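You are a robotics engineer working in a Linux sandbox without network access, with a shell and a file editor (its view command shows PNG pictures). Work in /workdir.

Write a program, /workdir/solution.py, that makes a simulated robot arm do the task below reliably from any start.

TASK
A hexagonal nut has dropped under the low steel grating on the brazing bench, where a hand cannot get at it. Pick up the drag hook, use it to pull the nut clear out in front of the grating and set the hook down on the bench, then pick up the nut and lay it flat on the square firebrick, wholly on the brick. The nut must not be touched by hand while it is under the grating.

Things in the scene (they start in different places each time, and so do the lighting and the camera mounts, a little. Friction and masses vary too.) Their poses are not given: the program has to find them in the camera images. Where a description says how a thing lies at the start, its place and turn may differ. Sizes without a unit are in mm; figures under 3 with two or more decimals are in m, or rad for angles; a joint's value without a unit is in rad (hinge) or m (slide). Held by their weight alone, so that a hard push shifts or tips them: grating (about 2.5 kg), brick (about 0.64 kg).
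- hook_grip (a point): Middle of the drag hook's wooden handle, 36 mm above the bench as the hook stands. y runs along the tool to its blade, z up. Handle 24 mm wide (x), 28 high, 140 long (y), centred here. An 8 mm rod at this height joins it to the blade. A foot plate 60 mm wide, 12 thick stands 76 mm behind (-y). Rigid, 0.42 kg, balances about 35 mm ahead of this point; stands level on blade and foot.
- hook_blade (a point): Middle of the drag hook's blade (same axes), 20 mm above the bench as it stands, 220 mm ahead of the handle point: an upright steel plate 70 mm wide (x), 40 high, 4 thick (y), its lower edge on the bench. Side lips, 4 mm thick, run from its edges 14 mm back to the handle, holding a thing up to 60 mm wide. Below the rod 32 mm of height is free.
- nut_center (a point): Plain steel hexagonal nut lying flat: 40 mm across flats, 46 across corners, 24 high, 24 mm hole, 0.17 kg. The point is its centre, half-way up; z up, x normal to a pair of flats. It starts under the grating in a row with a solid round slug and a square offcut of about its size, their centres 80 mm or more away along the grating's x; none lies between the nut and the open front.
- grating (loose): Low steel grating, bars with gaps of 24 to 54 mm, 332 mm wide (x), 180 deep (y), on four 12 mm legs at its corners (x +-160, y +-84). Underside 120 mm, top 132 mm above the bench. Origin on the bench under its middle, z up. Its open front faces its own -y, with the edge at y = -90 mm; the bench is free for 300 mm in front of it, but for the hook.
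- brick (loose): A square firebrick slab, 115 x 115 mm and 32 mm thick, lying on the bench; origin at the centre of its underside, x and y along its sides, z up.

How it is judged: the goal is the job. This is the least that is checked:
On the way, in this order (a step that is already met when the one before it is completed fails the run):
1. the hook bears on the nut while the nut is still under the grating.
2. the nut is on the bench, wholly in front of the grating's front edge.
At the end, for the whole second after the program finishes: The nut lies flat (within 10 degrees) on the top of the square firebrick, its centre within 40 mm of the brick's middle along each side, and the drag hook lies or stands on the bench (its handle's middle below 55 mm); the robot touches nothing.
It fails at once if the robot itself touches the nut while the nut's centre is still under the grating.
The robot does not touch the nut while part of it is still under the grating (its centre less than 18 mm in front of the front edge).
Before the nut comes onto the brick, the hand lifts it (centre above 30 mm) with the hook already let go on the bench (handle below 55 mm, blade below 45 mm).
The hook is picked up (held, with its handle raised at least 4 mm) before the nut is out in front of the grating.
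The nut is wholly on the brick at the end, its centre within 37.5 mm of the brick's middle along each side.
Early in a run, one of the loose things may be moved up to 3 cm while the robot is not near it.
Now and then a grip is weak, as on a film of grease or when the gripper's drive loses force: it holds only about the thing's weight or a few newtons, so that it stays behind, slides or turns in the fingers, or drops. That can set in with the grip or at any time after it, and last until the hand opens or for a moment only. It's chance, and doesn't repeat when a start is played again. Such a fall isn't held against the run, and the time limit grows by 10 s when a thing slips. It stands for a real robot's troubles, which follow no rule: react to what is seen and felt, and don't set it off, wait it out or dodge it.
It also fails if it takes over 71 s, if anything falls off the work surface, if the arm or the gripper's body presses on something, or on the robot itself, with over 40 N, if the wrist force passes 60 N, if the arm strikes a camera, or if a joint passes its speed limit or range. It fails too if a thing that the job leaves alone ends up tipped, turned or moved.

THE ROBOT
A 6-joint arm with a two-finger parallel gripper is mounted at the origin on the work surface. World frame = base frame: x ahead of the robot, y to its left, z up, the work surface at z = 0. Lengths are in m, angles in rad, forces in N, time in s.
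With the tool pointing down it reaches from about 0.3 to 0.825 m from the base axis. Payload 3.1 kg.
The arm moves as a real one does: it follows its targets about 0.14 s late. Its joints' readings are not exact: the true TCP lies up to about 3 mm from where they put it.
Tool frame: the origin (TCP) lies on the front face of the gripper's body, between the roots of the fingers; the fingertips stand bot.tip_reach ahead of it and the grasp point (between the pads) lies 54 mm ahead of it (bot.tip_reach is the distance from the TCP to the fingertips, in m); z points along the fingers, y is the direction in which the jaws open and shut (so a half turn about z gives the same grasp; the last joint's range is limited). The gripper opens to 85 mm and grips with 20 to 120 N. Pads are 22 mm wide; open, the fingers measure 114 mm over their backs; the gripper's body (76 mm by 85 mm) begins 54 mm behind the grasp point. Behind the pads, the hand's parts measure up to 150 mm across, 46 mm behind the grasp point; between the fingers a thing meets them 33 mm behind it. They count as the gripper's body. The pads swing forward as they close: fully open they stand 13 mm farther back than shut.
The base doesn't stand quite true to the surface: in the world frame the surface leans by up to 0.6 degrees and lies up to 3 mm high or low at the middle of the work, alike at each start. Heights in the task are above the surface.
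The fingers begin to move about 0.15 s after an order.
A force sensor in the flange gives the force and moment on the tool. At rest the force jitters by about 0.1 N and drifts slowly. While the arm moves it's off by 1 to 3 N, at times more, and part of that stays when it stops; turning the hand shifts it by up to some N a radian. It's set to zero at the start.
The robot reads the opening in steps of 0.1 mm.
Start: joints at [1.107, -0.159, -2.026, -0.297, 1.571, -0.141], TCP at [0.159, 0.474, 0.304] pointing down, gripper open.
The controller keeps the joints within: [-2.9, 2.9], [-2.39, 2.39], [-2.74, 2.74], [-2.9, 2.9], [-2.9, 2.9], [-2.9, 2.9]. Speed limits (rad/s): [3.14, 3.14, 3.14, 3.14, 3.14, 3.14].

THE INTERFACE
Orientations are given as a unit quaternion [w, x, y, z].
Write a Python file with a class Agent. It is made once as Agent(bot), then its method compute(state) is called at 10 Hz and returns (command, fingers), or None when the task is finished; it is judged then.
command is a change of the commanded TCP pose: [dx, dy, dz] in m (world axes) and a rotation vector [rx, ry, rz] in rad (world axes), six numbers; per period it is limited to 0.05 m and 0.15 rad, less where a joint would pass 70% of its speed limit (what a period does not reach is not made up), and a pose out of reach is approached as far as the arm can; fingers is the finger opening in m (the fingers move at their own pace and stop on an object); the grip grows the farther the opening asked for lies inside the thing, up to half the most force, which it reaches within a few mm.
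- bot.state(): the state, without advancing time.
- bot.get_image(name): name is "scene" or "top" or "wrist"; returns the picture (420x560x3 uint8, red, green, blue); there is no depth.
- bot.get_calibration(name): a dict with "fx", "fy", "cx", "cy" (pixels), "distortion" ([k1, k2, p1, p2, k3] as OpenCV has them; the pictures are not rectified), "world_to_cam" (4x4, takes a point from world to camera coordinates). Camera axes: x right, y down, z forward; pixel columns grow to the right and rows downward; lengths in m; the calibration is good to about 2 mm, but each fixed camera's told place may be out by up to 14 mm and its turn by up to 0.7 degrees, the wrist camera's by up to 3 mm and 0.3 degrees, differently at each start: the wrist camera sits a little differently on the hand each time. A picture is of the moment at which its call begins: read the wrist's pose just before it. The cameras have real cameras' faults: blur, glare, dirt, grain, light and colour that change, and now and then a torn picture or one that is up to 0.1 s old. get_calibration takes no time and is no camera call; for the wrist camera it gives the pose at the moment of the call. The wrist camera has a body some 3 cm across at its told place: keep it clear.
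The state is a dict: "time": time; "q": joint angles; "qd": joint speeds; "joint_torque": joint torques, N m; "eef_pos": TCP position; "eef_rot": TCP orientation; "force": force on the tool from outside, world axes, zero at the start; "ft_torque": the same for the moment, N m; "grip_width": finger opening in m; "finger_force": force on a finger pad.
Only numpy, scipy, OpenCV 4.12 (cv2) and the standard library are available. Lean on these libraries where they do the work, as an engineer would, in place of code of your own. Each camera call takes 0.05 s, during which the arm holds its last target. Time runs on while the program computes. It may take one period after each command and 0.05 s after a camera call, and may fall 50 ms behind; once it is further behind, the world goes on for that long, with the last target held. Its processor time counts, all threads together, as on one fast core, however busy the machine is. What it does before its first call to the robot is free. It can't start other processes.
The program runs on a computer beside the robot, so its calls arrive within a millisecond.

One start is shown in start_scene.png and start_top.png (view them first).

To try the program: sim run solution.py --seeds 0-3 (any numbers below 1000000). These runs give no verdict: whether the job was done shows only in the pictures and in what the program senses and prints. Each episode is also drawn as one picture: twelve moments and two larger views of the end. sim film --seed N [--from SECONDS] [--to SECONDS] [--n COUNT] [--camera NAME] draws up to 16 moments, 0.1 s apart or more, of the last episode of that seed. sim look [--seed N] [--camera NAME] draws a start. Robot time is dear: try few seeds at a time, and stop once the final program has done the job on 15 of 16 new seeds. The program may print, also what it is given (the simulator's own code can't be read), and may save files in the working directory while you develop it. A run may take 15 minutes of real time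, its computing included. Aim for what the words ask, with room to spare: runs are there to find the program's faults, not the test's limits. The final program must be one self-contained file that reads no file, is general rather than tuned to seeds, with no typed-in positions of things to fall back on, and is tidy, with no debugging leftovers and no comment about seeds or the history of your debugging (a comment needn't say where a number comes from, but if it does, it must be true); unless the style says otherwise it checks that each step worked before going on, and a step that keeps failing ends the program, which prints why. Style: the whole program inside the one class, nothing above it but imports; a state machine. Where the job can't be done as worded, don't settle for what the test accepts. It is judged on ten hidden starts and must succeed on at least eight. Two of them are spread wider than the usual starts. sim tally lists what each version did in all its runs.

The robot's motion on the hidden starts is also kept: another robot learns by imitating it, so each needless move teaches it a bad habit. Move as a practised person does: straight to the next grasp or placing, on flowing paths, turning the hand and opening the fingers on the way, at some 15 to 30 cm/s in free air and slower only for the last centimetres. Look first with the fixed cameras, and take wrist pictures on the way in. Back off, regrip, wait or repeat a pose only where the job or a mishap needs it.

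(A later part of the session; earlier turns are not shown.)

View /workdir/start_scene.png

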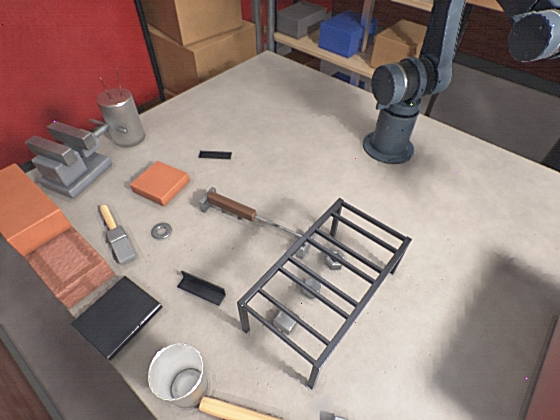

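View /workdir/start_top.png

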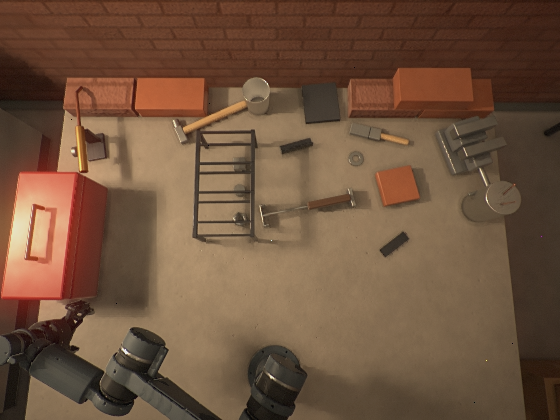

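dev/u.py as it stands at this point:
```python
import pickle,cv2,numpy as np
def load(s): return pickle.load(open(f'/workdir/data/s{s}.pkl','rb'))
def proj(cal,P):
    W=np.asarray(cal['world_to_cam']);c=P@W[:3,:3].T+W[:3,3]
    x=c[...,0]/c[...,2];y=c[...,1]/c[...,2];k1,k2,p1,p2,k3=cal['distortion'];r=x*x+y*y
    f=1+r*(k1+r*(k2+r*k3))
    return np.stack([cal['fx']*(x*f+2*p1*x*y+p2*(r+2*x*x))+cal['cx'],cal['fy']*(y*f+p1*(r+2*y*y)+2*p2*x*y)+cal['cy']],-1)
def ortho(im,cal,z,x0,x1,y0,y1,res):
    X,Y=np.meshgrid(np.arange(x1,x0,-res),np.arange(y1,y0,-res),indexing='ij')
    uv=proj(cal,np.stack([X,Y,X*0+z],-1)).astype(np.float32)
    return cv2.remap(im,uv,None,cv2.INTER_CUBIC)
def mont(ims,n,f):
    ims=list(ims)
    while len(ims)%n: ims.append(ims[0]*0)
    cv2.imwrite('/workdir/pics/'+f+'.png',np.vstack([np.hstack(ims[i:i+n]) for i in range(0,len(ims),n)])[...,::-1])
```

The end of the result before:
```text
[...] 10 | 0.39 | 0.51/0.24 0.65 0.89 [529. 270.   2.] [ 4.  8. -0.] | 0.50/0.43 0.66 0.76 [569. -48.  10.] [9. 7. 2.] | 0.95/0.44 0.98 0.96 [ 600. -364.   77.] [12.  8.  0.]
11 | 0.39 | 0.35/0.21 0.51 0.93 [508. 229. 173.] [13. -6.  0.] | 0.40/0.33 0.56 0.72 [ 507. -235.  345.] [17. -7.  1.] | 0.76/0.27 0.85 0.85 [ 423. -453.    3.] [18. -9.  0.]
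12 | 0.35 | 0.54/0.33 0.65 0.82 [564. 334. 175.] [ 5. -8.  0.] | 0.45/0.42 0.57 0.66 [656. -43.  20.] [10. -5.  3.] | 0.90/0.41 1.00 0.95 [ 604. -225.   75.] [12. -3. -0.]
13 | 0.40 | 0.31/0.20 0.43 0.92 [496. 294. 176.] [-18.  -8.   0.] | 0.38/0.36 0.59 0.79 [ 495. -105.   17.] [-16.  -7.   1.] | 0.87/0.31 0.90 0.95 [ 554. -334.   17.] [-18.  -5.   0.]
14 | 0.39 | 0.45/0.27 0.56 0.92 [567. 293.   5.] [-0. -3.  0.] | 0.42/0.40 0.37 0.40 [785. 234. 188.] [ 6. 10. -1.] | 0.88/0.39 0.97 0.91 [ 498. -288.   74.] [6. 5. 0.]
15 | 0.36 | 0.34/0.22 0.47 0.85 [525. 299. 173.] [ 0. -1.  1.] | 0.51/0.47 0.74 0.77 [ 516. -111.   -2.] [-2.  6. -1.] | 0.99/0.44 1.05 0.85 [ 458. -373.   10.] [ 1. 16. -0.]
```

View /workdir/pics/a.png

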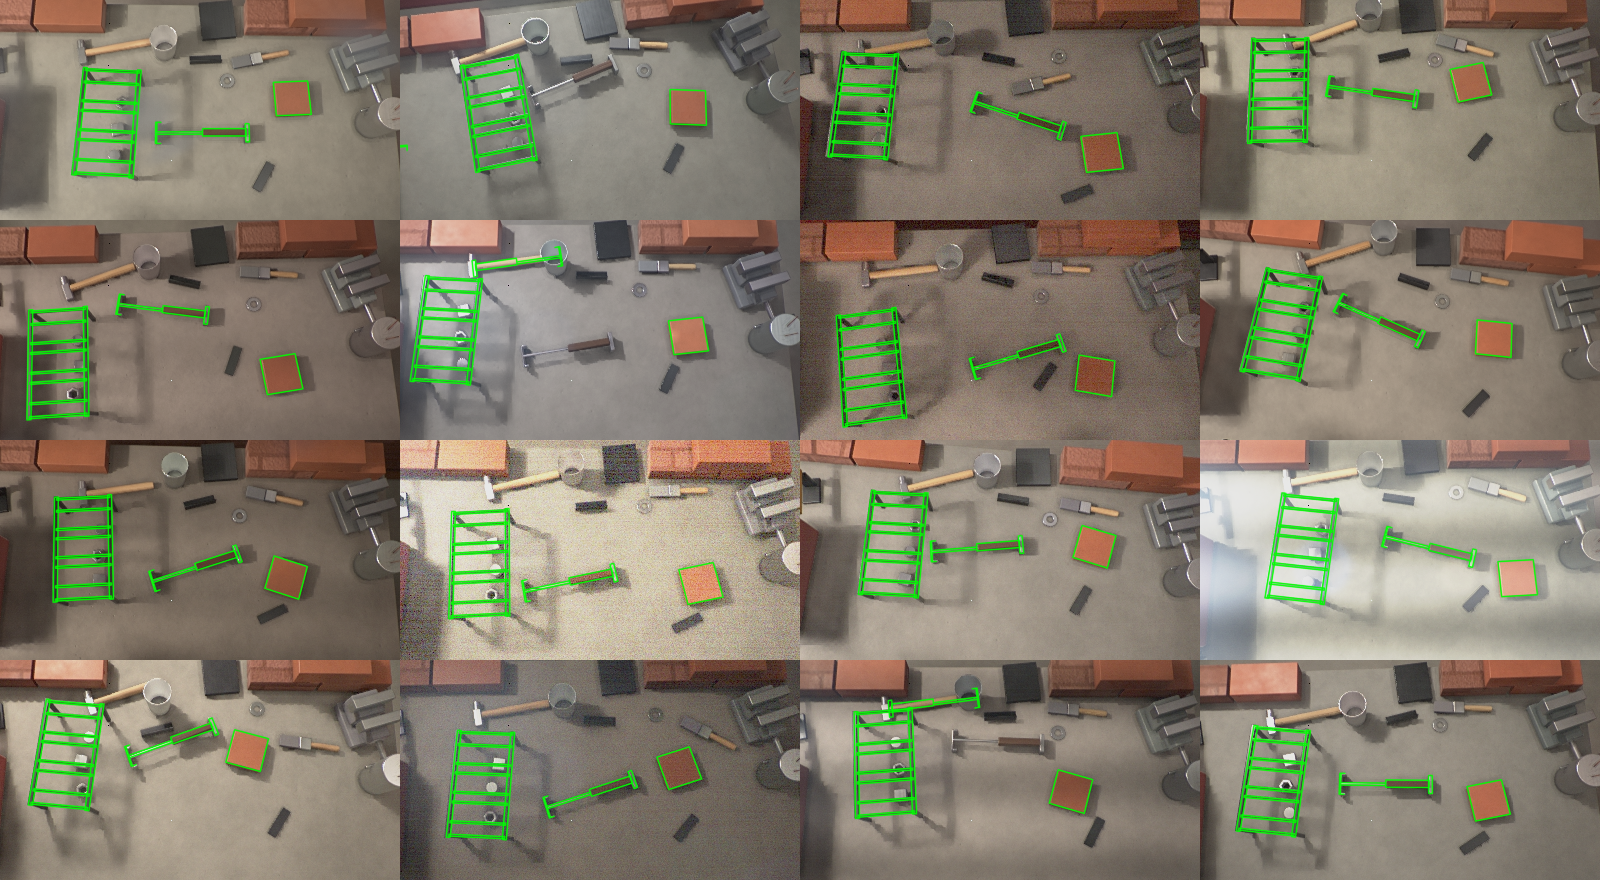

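```bash
cd /workdir; python3 - <<'E'
src=open('dev/vis.py').read().split('def draw')[0]
src+='''
import pickle,os
class Agent(V):
    def __init__(s,bot):
        cv2.setNumThreads(1)
        s.bot=bot;s.build();s.g=s.run();s.log=[];s.pics=[];s.fing=.085;s.v=0;s.path=None
    def R(s,p): return Rotation.from_euler('ZX',p[3:5])*Rotation.from_matrix([[0,1,0],[1,0,0],[0,0,-1]])
    def shot(s,n):
        st=s.bot.state();c=s.bot.get_calibration(n);im=s.bot.get_image(n);s.pics.append((n,st,c,im));return s.view(im,c)
    def plan(s,*legs):
        K=np.array([1,1,1,.2,.2]);P=[s.ref*K]+[np.asarray(l[0])*K for l in legs];pts=[P[0]];cap=[legs[0][1]]
        for i,(_,sp,bl) in enumerate(legs,1):
            if i<len(legs):
                a,b=P[i-1]-P[i],P[i+1]-P[i];la,lb=np.linalg.norm(a)+1e-9,np.linalg.norm(b)+1e-9
                a,b=P[i]+a*min(bl/la,.9 if i==1 else .5),P[i]+b*min(bl/lb,.5)
            else: a=b=P[i]
            n=int(np.linalg.norm(a-pts[-1])/.002)+2;pts+=list(np.linspace(pts[-1],a,n)[1:]);cap+=[sp]*(n-1)
            if i<len(legs):
                t=np.linspace(0,1,int(np.linalg.norm(a-b)/.002)+3)[1:,None];pts+=list((1-t)**2*a+2*t*(1-t)*P[i]+t*t*b);cap+=list(sp+(legs[i][1]-sp)*t[:,0])
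        pts=np.array(pts);d=np.diff(pts,axis=0);ds=np.linalg.norm(d,axis=1)+1e-9;cap=np.array(cap)
        k=np.linalg.norm(np.diff(d/ds[:,None],axis=0),axis=1)/(.5*(ds[1:]+ds[:-1]))
        cap[1:-1]=np.minimum(cap[1:-1],np.sqrt(1.2/(k+1e-6)));cap[-1]=0;cap[0]=s.v
        for i in range(len(ds)): cap[i+1]=min(cap[i+1],np.sqrt(cap[i]**2+2*.8*ds[i]))
        for i in range(len(ds)-1,-1,-1): cap[i]=min(cap[i],np.sqrt(cap[i+1]**2+2*.6*ds[i]))
        s.path=(np.r_[0,np.cumsum(ds/np.maximum(.5*(cap[1:]+cap[:-1]),.01))],pts/K,cap);s.t=0
    def move(s,*legs,cams=()):
        s.plan(*legs)
        while s.t<s.path[0][-1]:
            for c in cams: s.shot(c)
            yield
    def wait(s,n,cams=()):
        for _ in range(n):
            for c in cams: s.shot(c)
            yield
    def run(s):
        v=s.shot('top');s.shot('scene')
        g,_=s.match(v,s.G,[.52,0,0],(.28,.6),np.radians(np.arange(-90,90,5)),.005)
        h,_=s.match(v,s.H,[.52,-.1,0],(.18,.25),np.radians(np.arange(-40,40,6)),.004)
        h,_=s.match(v,s.H,h,.015,np.radians(np.arange(-6,7,2)),.0025)
        T=np.radians(22);gp=h[:2]+s.rot2(h[2])@[0,.03]
        yield from s.move(([g[0]-.02,g[1]+.02,.23,h[2]/2,T*.6],.3,.15),([*(g[:2]+[0,-.16]),.22,h[2],T],.25,.08),([*gp,.13,h[2],T],.25,.08),([*gp,.075,h[2],T],.15,0),cams=['wrist'])
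        yield from s.wait(4)
        v=s.shot('wrist');s.shot('top');s.shot('scene')
        h2,sc=s.match(v,s.H,h,.03,np.radians(np.arange(-6,7,1.5)),.0015);print(h,h2,sc)
        h=h2;gp=h[:2]+s.rot2(h[2])@[0,.03];s.fing=.06
        yield from s.move(([*gp,.038,h[2],T],.1,0))
        yield from s.wait(2,['wrist']);s.fing=0
        yield from s.wait(8,['wrist'])
        yield from s.move(([*gp,.086,h[2],T],.15,0))
        yield from s.wait(4);s.shot('wrist');s.shot('top');s.shot('scene')
        yield from s.move(([*gp,.066,h[2],T-.12],.15,0))
        yield from s.wait(3);s.shot('wrist')
        yield from s.move(([*gp,.054,h[2],T-.12],.02,0))
        yield from s.wait(3);s.shot('wrist')
        yield from s.move(([*gp,.038,h[2],T],.1,0))
        yield from s.wait(3);s.fing=.06
        yield from s.wait(5);s.shot('top');s.shot('scene')
    def compute(s,st):
        if not s.log:
            s.cr=Rotation.from_quat(st['eef_rot'],scalar_first=True);s.cp=st['eef_pos'].copy();M=s.cr.as_matrix()
            s.ref=np.array([*(s.cp+.054*M[:,2]),np.arctan2(M[1,1],M[0,1]),0])
        s.log.append((st,s.ref.copy()))
        try: next(s.g)
        except StopIteration:
            pickle.dump((s.log,s.pics),open('/workdir/data/r%d.pkl'%os.getpid(),'wb'));return None
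        s.t+=.1;T,P,c=s.path;s.ref=np.array([np.interp(s.t,T,p) for p in P.T]);s.v=np.interp(s.t,T,c)
        r=s.R(s.ref);p=s.ref[:3]-r.apply([0,0,.054]);cmd=np.r_[p-s.cp,(r*s.cr.inv()).as_rotvec()];s.cp,s.cr=p,r
        return cmd,s.fing
'''
open('dev/probe.py','w').write(src)
E
for s in 0 2 ; do sim run dev/probe.py --seeds $s; mv data/r*.pkl data/p$s.pkl; done
cat > dev/t2.py <<'E'
from u import *;import sys
from scipy.spatial.transform import Rotation
np.set_printoptions(precision=3,suppress=True,linewidth=200)
log,pics=pickle.load(open('/workdir/data/p0.pkl','rb'))
for st,ref in log:
    r=Rotation.from_quat(st['eef_rot'],scalar_first=True);g=st['eef_pos']+r.apply([0,0,.054])
    print('%.2f'%st['time'],ref,((g-ref[:3])*1e3).round(1),st['force'].round(1),st['ft_torque'].round(2),'%.4f %.1f'%(st['grip_width'],st['finger_force']),st['q'][4:].round(2))
W=[p[3] for p in pics if p[0]=='wrist'];print(len(W))
mont([W[i] for i in (10,13,16,18,20,23,26,-12,-11,-4,-3,-2)],3,'a')
E
python3 dev/t2.py
```

View /workdir/pics/a.png

```text
seed 0: ran (14.06 s, 0.06 s of it while the program computed)
  peaks (forces smoothed over 0.04 s; joint_speed as a share of its limit): {'wrist_N': 5.75, 'joint_speed': 0.23}
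  printed:
    [ 0.47900212 -0.16796851  0.0041376 ] [ 0.48957823 -0.15760275  0.02293121] 0.3924434185028076
seed 0 drawn, picture: /workdir/pics/film_17_0.png
1 run
seed 2: ran (14.75 s)
  peaks (forces smoothed over 0.04 s; joint_speed as a share of its limit): {'wrist_N': 12.31, 'joint_speed': 0.17}
  printed:
    [ 0.50599082 -0.18654204 -0.32880118] [ 0.49920464 -0.19336727 -0.33186434] 0.31391364336013794
seed 2 drawn, picture: /workdir/pics/film_18_2.png
1 run
0.00 [ 0.156  0.471  0.245 -0.322  0.   ] [0. 0. 0.] [0. 0. 0.] [-0. -0.  0.] 0.0854 0.0 [ 1.57 -0.14]
0.31 [ 0.159  0.469  0.245 -0.319  0.002] [-3.   2.5  0.7] [-0.3 -0.2 -0.8] [-0.01  0.01  0.  ] 0.0854 0.0 [ 1.57 -0.14]
0.46 [ 0.168  0.461  0.244 -0.31   0.009] [-9.2  9.7  4.3] [-0.6  0.1 -0. ] [-0.    0.03  0.  ] 0.0849 0.0 [ 1.57 -0.15]
0.61 [ 0.183  0.449  0.243 -0.294  0.02 ] [-13.3  14.8   5.3] [-0.7  0.8  0.5] [ 0.02  0.02 -0.  ] 0.0849 0.0 [ 1.57 -0.19]
0.76 [ 0.204  0.432  0.242 -0.273  0.035] [-18.6  19.5   5.8] [-1.4 -0.1  0.7] [-0.    0.01 -0.  ] 0.0849 0.0 [ 1.57 -0.24]
0.91 [ 0.227  0.413  0.241 -0.25   0.052] [-18.2  20.3   6. ] [-0.5  0.1 -0.2] [-0.02  0.03  0.  ] 0.0849 0.0 [ 1.58 -0.32]
1.06 [ 0.25   0.395  0.24  -0.226  0.068] [-18.2  20.2   6.1] [-1.1  1.1  0.5] [-0.01  0.06  0.  ] 0.0849 0.0 [ 1.59 -0.41]
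1.21 [ 0.273  0.376  0.239 -0.203  0.085] [-19.1  20.5   6.2] [-0.5  1.1  0.4] [-0.03  0.05  0.  ] 0.0849 0.0 [ 1.6 -0.5]
1.36 [ 0.296  0.358  0.238 -0.18   0.101] [-20.1  20.9   6.1] [-1.3  1.4  0.1] [-0.04  0.07  0.01] 0.0849 0.0 [ 1.62 -0.59]
1.51 [ 0.319  0.339  0.237 -0.157  0.118] [-19.3  19.8   6.1] [-0.3  0.1  0.5] [-0.11  0.03  0.01] 0.0849 0.0 [ 1.63 -0.69]
1.66 [ 0.342  0.321  0.236 -0.133  0.134] [-19.3  19.4   6.5] [-1.4  0.8  0.8] [-0.06  0.09 -0.  ] 0.0849 0.0 [ 1.65 -0.78]
1.81 [ 0.364  0.302  0.235 -0.11   0.151] [-20.1  19.8   8.4] [-1.9  0.9  1.2] [-0.06  0.09  0.02] 0.0849 0.0 [ 1.67 -0.87]
1.96 [ 0.386  0.283  0.234 -0.088  0.167] [-21.9  19.5   4.9] [-1.6 -0.2  1.3] [-0.09  0.1   0.02] 0.0849 0.0 [ 1.69 -0.96]
2.11 [ 0.407  0.263  0.233 -0.067  0.185] [-20.9  19.4   3.7] [-2.   0.4  1.4] [-0.1   0.08  0.01] 0.0849 0.0 [ 1.72 -1.05]
2.26 [ 0.426  0.242  0.232 -0.049  0.203] [-19.5  20.3   3.8] [-2.2  0.8  1.9] [-0.1   0.11  0.03] 0.0849 0.0 [ 1.74 -1.14]
2.41 [ 0.443  0.221  0.231 -0.032  0.222] [-17.7  22.5   4.6] [-2.1  0.4  1.3] [-0.11  0.12  0.03] 0.0849 0.0 [ 1.76 -1.22]
2.56 [ 0.458  0.198  0.229 -0.018  0.242] [-14.2  22.2   5.4] [-2.3  0.1  2.2] [-0.14  0.09  0.02] 0.0849 0.0 [ 1.79 -1.3 ]
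2.71 [ 0.47   0.175  0.228 -0.007  0.262] [-11.4  22.2   5.4] [-2.5  0.8  1.4] [-0.15  0.1   0.02] 0.0849 0.0 [ 1.81 -1.38]
2.86 [ 0.479  0.151  0.227 -0.     0.283] [-8.7 23.8  5.4] [-2.7  0.4  2.3] [-0.13  0.13  0.02] 0.0849 0.0 [ 1.83 -1.45]
3.01 [0.484 0.126 0.225 0.003 0.304] [-5.7 25.7  5.4] [-3.3 -0.3  2.4] [-0.16  0.1   0.03] 0.0849 0.0 [ 1.86 -1.52]
3.16 [0.487 0.102 0.224 0.003 0.324] [-3.1 26.6  5.4] [-2.8  0.4  2. ] [-0.16  0.11  0.02] 0.0849 0.0 [ 1.88 -1.58]
3.31 [0.489 0.078 0.221 0.004 0.343] [-2.  25.5  6.1] [-2.  -0.6  2.2] [-0.21  0.09  0.03] 0.0849 0.0 [ 1.9  -1.65]
3.46 [0.491 0.053 0.217 0.004 0.358] [-1.2 25.2  8.4] [-2.6  0.8  3.4] [-0.15  0.11  0.04] 0.0849 0.0 [ 1.91 -1.71]
3.61 [0.491 0.029 0.21  0.004 0.369] [-0.7 26.2 10.2] [-2.8  0.4  2. ] [-0.2   0.11  0.03] 0.0849 0.0 [ 1.92 -1.77]
3.76 [0.491 0.005 0.202 0.004 0.378] [ 0.  25.7 12. ] [-2.3 -0.2  3.7] [-0.2   0.11  0.03] 0.0849 0.0 [ 1.93 -1.83]
3.91 [ 0.49  -0.018  0.193  0.004  0.383] [ 0.7 25.4 13.8] [-2.1  0.5  3.1] [-0.18  0.1   0.04] 0.0849 0.0 [ 1.94 -1.88]
4.06 [ 0.488 -0.04   0.182  0.004  0.384] [ 1.7 25.9 15.7] [-2.4  0.1  4.6] [-0.18  0.1   0.03] 0.0849 0.0 [ 1.94 -1.93]
4.21 [ 0.486 -0.062  0.17   0.004  0.384] [ 2.1 23.9 16.8] [-1.8 -0.4  4.3] [-0.22  0.09  0.03] 0.0849 0.0 [ 1.94 -1.98]
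4.36 [ 0.484 -0.083  0.158  0.004  0.384] [ 2.9 22.8 17.7] [-2.4 -0.2  3.8] [-0.21  0.1   0.04] 0.0849 0.0 [ 1.93 -2.02]
4.51 [ 0.482 -0.103  0.146  0.004  0.384] [ 2.9 22.1 17.6] [-2.6  0.   3.7] [-0.2   0.11  0.06] 0.0849 0.0 [ 1.93 -2.07]
4.66 [ 0.481 -0.119  0.133  0.004  0.384] [ 3.3 20.5 18.2] [-2.6 -0.1  3.5] [-0.2   0.13  0.05] 0.0849 0.0 [ 1.92 -2.1 ]
4.81 [ 0.479 -0.132  0.119  0.004  0.384] [ 3.8 16.7 20. ] [-2.7 -0.6  3.9] [-0.21  0.11  0.04] 0.0849 0.0 [ 1.91 -2.13]
4.96 [ 0.479 -0.138  0.104  0.004  0.384] [ 4.6  8.3 23. ] [-2.7 -0.3  4.1] [-0.23  0.1   0.04] 0.0849 0.0 [ 1.91 -2.16]
5.11 [ 0.479 -0.138  0.089  0.004  0.384] [ 4.3  0.5 23.3] [-3.5 -1.3  3.4] [-0.28  0.13  0.05] 0.0849 0.0 [ 1.91 -2.17]
5.26 [ 0.479 -0.138  0.079  0.004  0.384] [ 3.8  1.1 18.3] [-2.4 -0.6  3.8] [-0.22  0.11  0.04] 0.0849 0.0 [ 1.91 -2.17]
5.41 [ 0.479 -0.138  0.075  0.004  0.384] [ 2.8  1.9 10.9] [-2.8  0.2  2.8] [-0.23  0.12  0.04] 0.0849 0.0 [ 1.91 -2.17]
5.56 [ 0.479 -0.138  0.075  0.004  0.384] [2.6 2.1 6.9] [-2.5 -0.1  3.2] [-0.22  0.11  0.03] 0.0849 0.0 [ 1.91 -2.17]
5.66 [ 0.479 -0.138  0.075  0.004  0.384] [2.6 2.1 6.2] [-2.4 -0.2  3.2] [-0.22  0.1   0.05] 0.0849 0.0 [ 1.91 -2.17]
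5.76 [ 0.479 -0.138  0.075  0.004  0.384] [2.5 2.1 5.9] [-2.4 -0.3  3.2] [-0.23  0.1   0.04] 0.0849 0.0 [ 1.91 -2.17]
5.86 [ 0.479 -0.138  0.075  0.004  0.384] [2.4 2.2 5.8] [-2.4 -0.1  3.3] [-0.22  0.1   0.03] 0.0849 0.0 [ 1.91 -2.17]
5.96 [ 0.479 -0.138  0.075  0.004  0.384] [2.4 2.2 5.7] [-2.5 -0.1  3.1] [-0.23  0.1   0.04] 0.0849 0.0 [ 1.91 -2.17]
6.21 [ 0.48  -0.137  0.071  0.006  0.384] [1.6 1.4 9. ] [-2.5 -0.5  3.6] [-0.23  0.1   0.03] 0.0849 0.0 [ 1.91 -2.17]
6.31 [ 0.482 -0.134  0.062  0.011  0.384] [ 0.3 -0.1 15. ] [-3.2 -0.5  3.9] [-0.22  0.11  0.03] 0.0794 0.0 [ 1.91 -2.17]
6.41 [ 0.485 -0.132  0.053  0.015  0.384] [-0.6 -0.5 16.7] [-2.9 -0.4  3.4] [-0.24  0.12  0.06] 0.0659 0.0 [ 1.91 -2.17]
6.51 [ 0.487 -0.129  0.044  0.02   0.384] [-0.9 -0.4 16.7] [-3.7 -0.6  3.2] [-0.24  0.13  0.05] 0.0600 0.0 [ 1.91 -2.17]
6.61 [ 0.489 -0.128  0.039  0.022  0.384] [-0.2  0.7 12.6] [-2.9 -0.2  2.7] [-0.23  0.12  0.05] 0.0600 0.0 [ 1.91 -2.16]
6.71 [ 0.489 -0.128  0.038  0.023  0.384] [1.  2.3 7.9] [-2.4  0.   3. ] [-0.23  0.11  0.04] 0.0600 0.0 [ 1.91 -2.16]
6.86 [ 0.489 -0.128  0.038  0.023  0.384] [2.3 3.7 5.6] [-3.1 -0.2  3.1] [-0.23  0.12  0.05] 0.0600 0.0 [ 1.91 -2.16]
7.01 [ 0.489 -0.128  0.038  0.023  0.384] [2.6 4.  5.5] [-3.1 -0.3  3.4] [-0.24  0.12  0.05] 0.0600 0.0 [ 1.91 -2.16]
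7.16 [ 0.489 -0.128  0.038  0.023  0.384] [2.6 4.1 5.5] [-3.1 -0.   3.4] [-0.22  0.13  0.05] 0.0600 0.0 [ 1.91 -2.16]
7.31 [ 0.489 -0.128  0.038  0.023  0.384] [2.6 4.1 5.5] [-2.9 -0.2  3.1] [-0.24  0.12  0.05] 0.0468 0.0 [ 1.91 -2.16]
7.46 [ 0.489 -0.128  0.038  0.023  0.384] [2.6 3.9 5.5] [-3.6 -0.5  4.1] [-0.2   0.28  0.1 ] 0.0242 0.5 [ 1.91 -2.16]
7.61 [ 0.489 -0.128  0.038  0.023  0.384] [2.8 3.8 5.7] [-2.2 -0.1  4.4] [-0.15  0.05  0.05] 0.0229 61.9 [ 1.91 -2.16]
7.76 [ 0.489 -0.128  0.038  0.023  0.384] [2.8 3.9 5.7] [-2.2  0.1  4.5] [-0.14  0.05  0.05] 0.0229 61.9 [ 1.91 -2.16]
7.91 [ 0.489 -0.128  0.038  0.023  0.384] [2.8 3.8 5.7] [-2.2 -0.   4.5] [-0.14  0.04  0.04] 0.0229 61.9 [ 1.91 -2.16]
8.06 [ 0.489 -0.128  0.038  0.023  0.384] [2.8 3.8 5.7] [-2.1 -0.   4.4] [-0.14  0.05  0.06] 0.0229 61.9 [ 1.91 -2.16]
8.21 [ 0.489 -0.128  0.038  0.023  0.384] [2.8 3.8 5.7] [-2.2  0.1  4.7] [-0.14  0.05  0.04] 0.0229 61.9 [ 1.91 -2.16]
8.31 [ 0.489 -0.128  0.042  0.023  0.384] [2.8 3.8 1.7] [-2.3 -0.1  4.7] [-0.15  0.06  0.04] 0.0229 61.9 [ 1.91 -2.16]
8.41 [ 0.489 -0.128  0.054  0.023  0.384] [  0.9   4.4 -10. ] [-3.2 -1.1 -1.1] [-0.74  0.09  0.1 ] 0.0229 61.4 [ 1.91 -2.16]
8.51 [ 0.489 -0.128  0.069  0.023  0.384] [ -1.8   5.8 -18.2] [-3.2  0.9 -2.4] [-0.49  0.14  0.06] 0.0229 61.1 [ 1.91 -2.16]
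8.61 [ 0.489 -0.128  0.08   0.023  0.384] [ -1.3   5.5 -16.2] [-2.7 -0.9 -1.5] [-0.51  0.08  0.05] 0.0229 61.2 [ 1.91 -2.16]
8.71 [ 0.489 -0.128  0.085  0.023  0.384] [-0.6  5.1 -9. ] [-2.4 -0.8  0.1] [-0.5   0.06  0.04] 0.0229 61.2 [ 1.91 -2.16]
8.81 [ 0.489 -0.128  0.086  0.023  0.384] [-0.1  4.8 -2.4] [-2.7  0.  -1.1] [-0.47  0.1   0.05] 0.0229 61.2 [ 1.91 -2.16]
8.91 [ 0.489 -0.128  0.086  0.023  0.384] [0.9 4.2 1.8] [-2.7 -0.5 -0.9] [-0.5   0.09 -0.01] 0.0229 61.2 [ 1.91 -2.16]
9.01 [ 0.489 -0.128  0.086  0.023  0.384] [1.3 4.  3.3] [-3.  -0.4 -1. ] [-0.51  0.11  0.06] 0.0229 61.2 [ 1.91 -2.16]
9.11 [ 0.489 -0.128  0.086  0.023  0.384] [1.7 3.6 4.1] [-3.2 -0.4 -1.4] [-0.5   0.1   0.05] 0.0229 61.2 [ 1.91 -2.16]
9.21 [ 0.489 -0.128  0.086  0.023  0.384] [1.9 3.2 4.7] [-3.1 -0.4 -1.3] [-0.51  0.1   0.04] 0.0229 61.2 [ 1.91 -2.16]
9.46 [ 0.489 -0.128  0.083  0.023  0.369] [2.2 2.9 7.8] [-2.8 -0.1 -1.2] [-0.5   0.1   0.05] 0.0229 61.2 [ 1.91 -2.16]
9.56 [ 0.489 -0.128  0.076  0.023  0.323] [ 4.3 -0.4 17. ] [-2.5 -0.1 -0.6] [-0.45  0.09  0.04] 0.0229 61.2 [ 1.9  -2.15]
9.66 [ 0.489 -0.128  0.069  0.023  0.283] [ 5.2 -3.9 20.6] [-2.4 -1.  -0.7] [-0.45  0.13  0.04] 0.0229 61.2 [ 1.87 -2.14]
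9.76 [ 0.489 -0.128  0.066  0.023  0.266] [ 4.4 -4.2 16.6] [-2.6 -0.1 -1.8] [-0.41  0.14  0.04] 0.0229 61.2 [ 1.84 -2.12]
9.86 [ 0.489 -0.128  0.066  0.023  0.264] [ 4.8 -2.7 13.3] [-3.1 -0.1 -1.5] [-0.37  0.11  0.02] 0.0229 61.2 [ 1.83 -2.11]
9.96 [ 0.489 -0.128  0.066  0.023  0.264] [ 4.6  0.4 10.3] [-3.1 -0.5 -2. ] [-0.38  0.13  0.04] 0.0229 61.2 [ 1.82 -2.1 ]
10.06 [ 0.489 -0.128  0.066  0.023  0.264] [3.8 1.8 8.3] [-2.7  0.  -1.9] [-0.42  0.15  0.04] 0.0229 61.2 [ 1.82 -2.1 ]
10.16 [ 0.489 -0.128  0.066  0.023  0.264] [3.4 2.5 7.1] [-2.4  0.6 -1.7] [-0.32  0.09  0.02] 0.0229 61.2 [ 1.82 -2.1 ]
10.31 [ 0.489 -0.128  0.065  0.023  0.264] [2.9 2.9 7.1] [-2.5 -0.4 -1.7] [-0.36  0.1   0.04] 0.0229 61.2 [ 1.81 -2.1 ]
10.41 [ 0.489 -0.128  0.064  0.023  0.264] [2.7 3.  7.3] [-2.9  0.1 -1.5] [-0.35  0.1   0.04] 0.0229 61.2 [ 1.81 -2.1 ]
10.51 [ 0.489 -0.128  0.062  0.023  0.264] [2.6 3.  7.9] [-2.7  0.2 -1.5] [-0.33  0.11  0.03] 0.0229 61.2 [ 1.81 -2.1 ]
10.61 [ 0.489 -0.128  0.06   0.023  0.264] [2.5 3.  8. ] [-2.6 -0.2 -1.6] [-0.35  0.1   0.03] 0.0229 61.2 [ 1.81 -2.1 ]
10.71 [ 0.489 -0.128  0.058  0.023  0.264] [2.5 3.1 8. ] [-2.8 -0.3 -0.4] [-0.15  0.15  0.05] 0.0229 61.3 [ 1.81 -2.1 ]
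10.81 [ 0.489 -0.128  0.056  0.023  0.264] [2.9 2.9 8.5] [-3.5 -1.3  2.7] [0.35 0.33 0.16] 0.0229 61.7 [ 1.82 -2.1 ]
10.91 [ 0.489 -0.128  0.055  0.023  0.264] [3.6 3.7 8.1] [-2.6 -1.4  2.9] [0.51 0.32 0.08] 0.0229 61.7 [ 1.82 -2.11]
11.01 [ 0.489 -0.128  0.054  0.023  0.264] [3.2 3.2 7.3] [-2.6 -0.9  2.8] [0.62 0.22 0.  ] 0.0229 61.6 [ 1.82 -2.1 ]
11.11 [ 0.489 -0.128  0.054  0.023  0.264] [2.9 2.8 6.3] [-2.7 -1.3  2.1] [ 0.43  0.14 -0.02] 0.0229 61.4 [ 1.82 -2.1 ]
11.21 [ 0.489 -0.128  0.054  0.023  0.264] [2.8 2.8 5.9] [-2.6 -0.5  3. ] [0.7  0.14 0.  ] 0.0229 61.5 [ 1.82 -2.1 ]
11.31 [ 0.489 -0.128  0.054  0.023  0.264] [2.8 2.8 5.9] [-2.7 -1.   3.4] [ 0.69  0.09 -0.03] 0.0229 61.6 [ 1.82 -2.1 ]
11.46 [ 0.489 -0.128  0.052  0.023  0.281] [2.8 2.7 7.9] [-2.  -1.8  4.7] [ 0.73  0.04 -0.05] 0.0229 61.8 [ 1.82 -2.1 ]
11.56 [ 0.489 -0.128  0.046  0.023  0.321] [ 2.   4.  10.4] [-1.5 -1.3  4.1] [ 0.34 -0.11 -0.11] 0.0229 61.5 [ 1.83 -2.1 ]
11.66 [ 0.489 -0.128  0.041  0.023  0.361] [0.4 6.5 9.4] [-2.6 -0.8  2. ] [ 0.26 -0.   -0.04] 0.0229 61.5 [ 1.85 -2.12]
11.76 [ 0.489 -0.128  0.038  0.023  0.38 ] [0.2 5.5 7. ] [-2.5  0.1  0.4] [ 0.   -0.   -0.03] 0.0229 61.1 [ 1.87 -2.14]
11.86 [ 0.489 -0.128  0.038  0.023  0.384] [1.2 3.5 5.8] [-3.4  0.5  4.3] [-0.52  0.09  0.01] 0.0229 61.7 [ 1.89 -2.15]
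11.96 [ 0.489 -0.128  0.038  0.023  0.384] [2.5 2.6 6.2] [-4.2  1.3  7.7] [-0.55  0.31 -0.01] 0.0229 62.1 [ 1.9  -2.16]
12.06 [ 0.489 -0.128  0.038  0.023  0.384] [2.7 2.6 6.1] [-3.4  0.7  6.4] [-0.74  0.14  0.01] 0.0229 62.1 [ 1.9  -2.16]
12.16 [ 0.489 -0.128  0.038  0.023  0.384] [2.8 2.6 6.1] [-3.9  0.9  7.8] [-0.73  0.27  0.02] 0.0229 62.3 [ 1.91 -2.16]
12.26 [ 0.489 -0.128  0.038  0.023  0.384] [2.8 2.6 6.1] [-3.8  1.   8.5] [-0.7   0.29  0.04] 0.0229 62.4 [ 1.91 -2.16]
12.36 [ 0.489 -0.128  0.038  0.023  0.384] [2.2 3.2 5.2] [-3.   0.2  2.5] [-0.23  0.14  0.07] 0.0289 0.0 [ 1.91 -2.16]
12.46 [ 0.489 -0.128  0.038  0.023  0.384] [2.2 3.1 5.2] [-2.9 -0.1  3.4] [-0.23  0.1   0.03] 0.0438 0.0 [ 1.91 -2.16]
12.56 [ 0.489 -0.128  0.038  0.023  0.384] [2.3 3.  5.2] [-2.5 -0.3  3.7] [-0.22  0.1   0.04] 0.0585 0.0 [ 1.91 -2.16]
12.66 [ 0.489 -0.128  0.038  0.023  0.384] [2.2 3.  5.2] [-2.1 -0.1  3.7] [-0.22  0.09  0.03] 0.0600 0.0 [ 1.91 -2.16]
50
```

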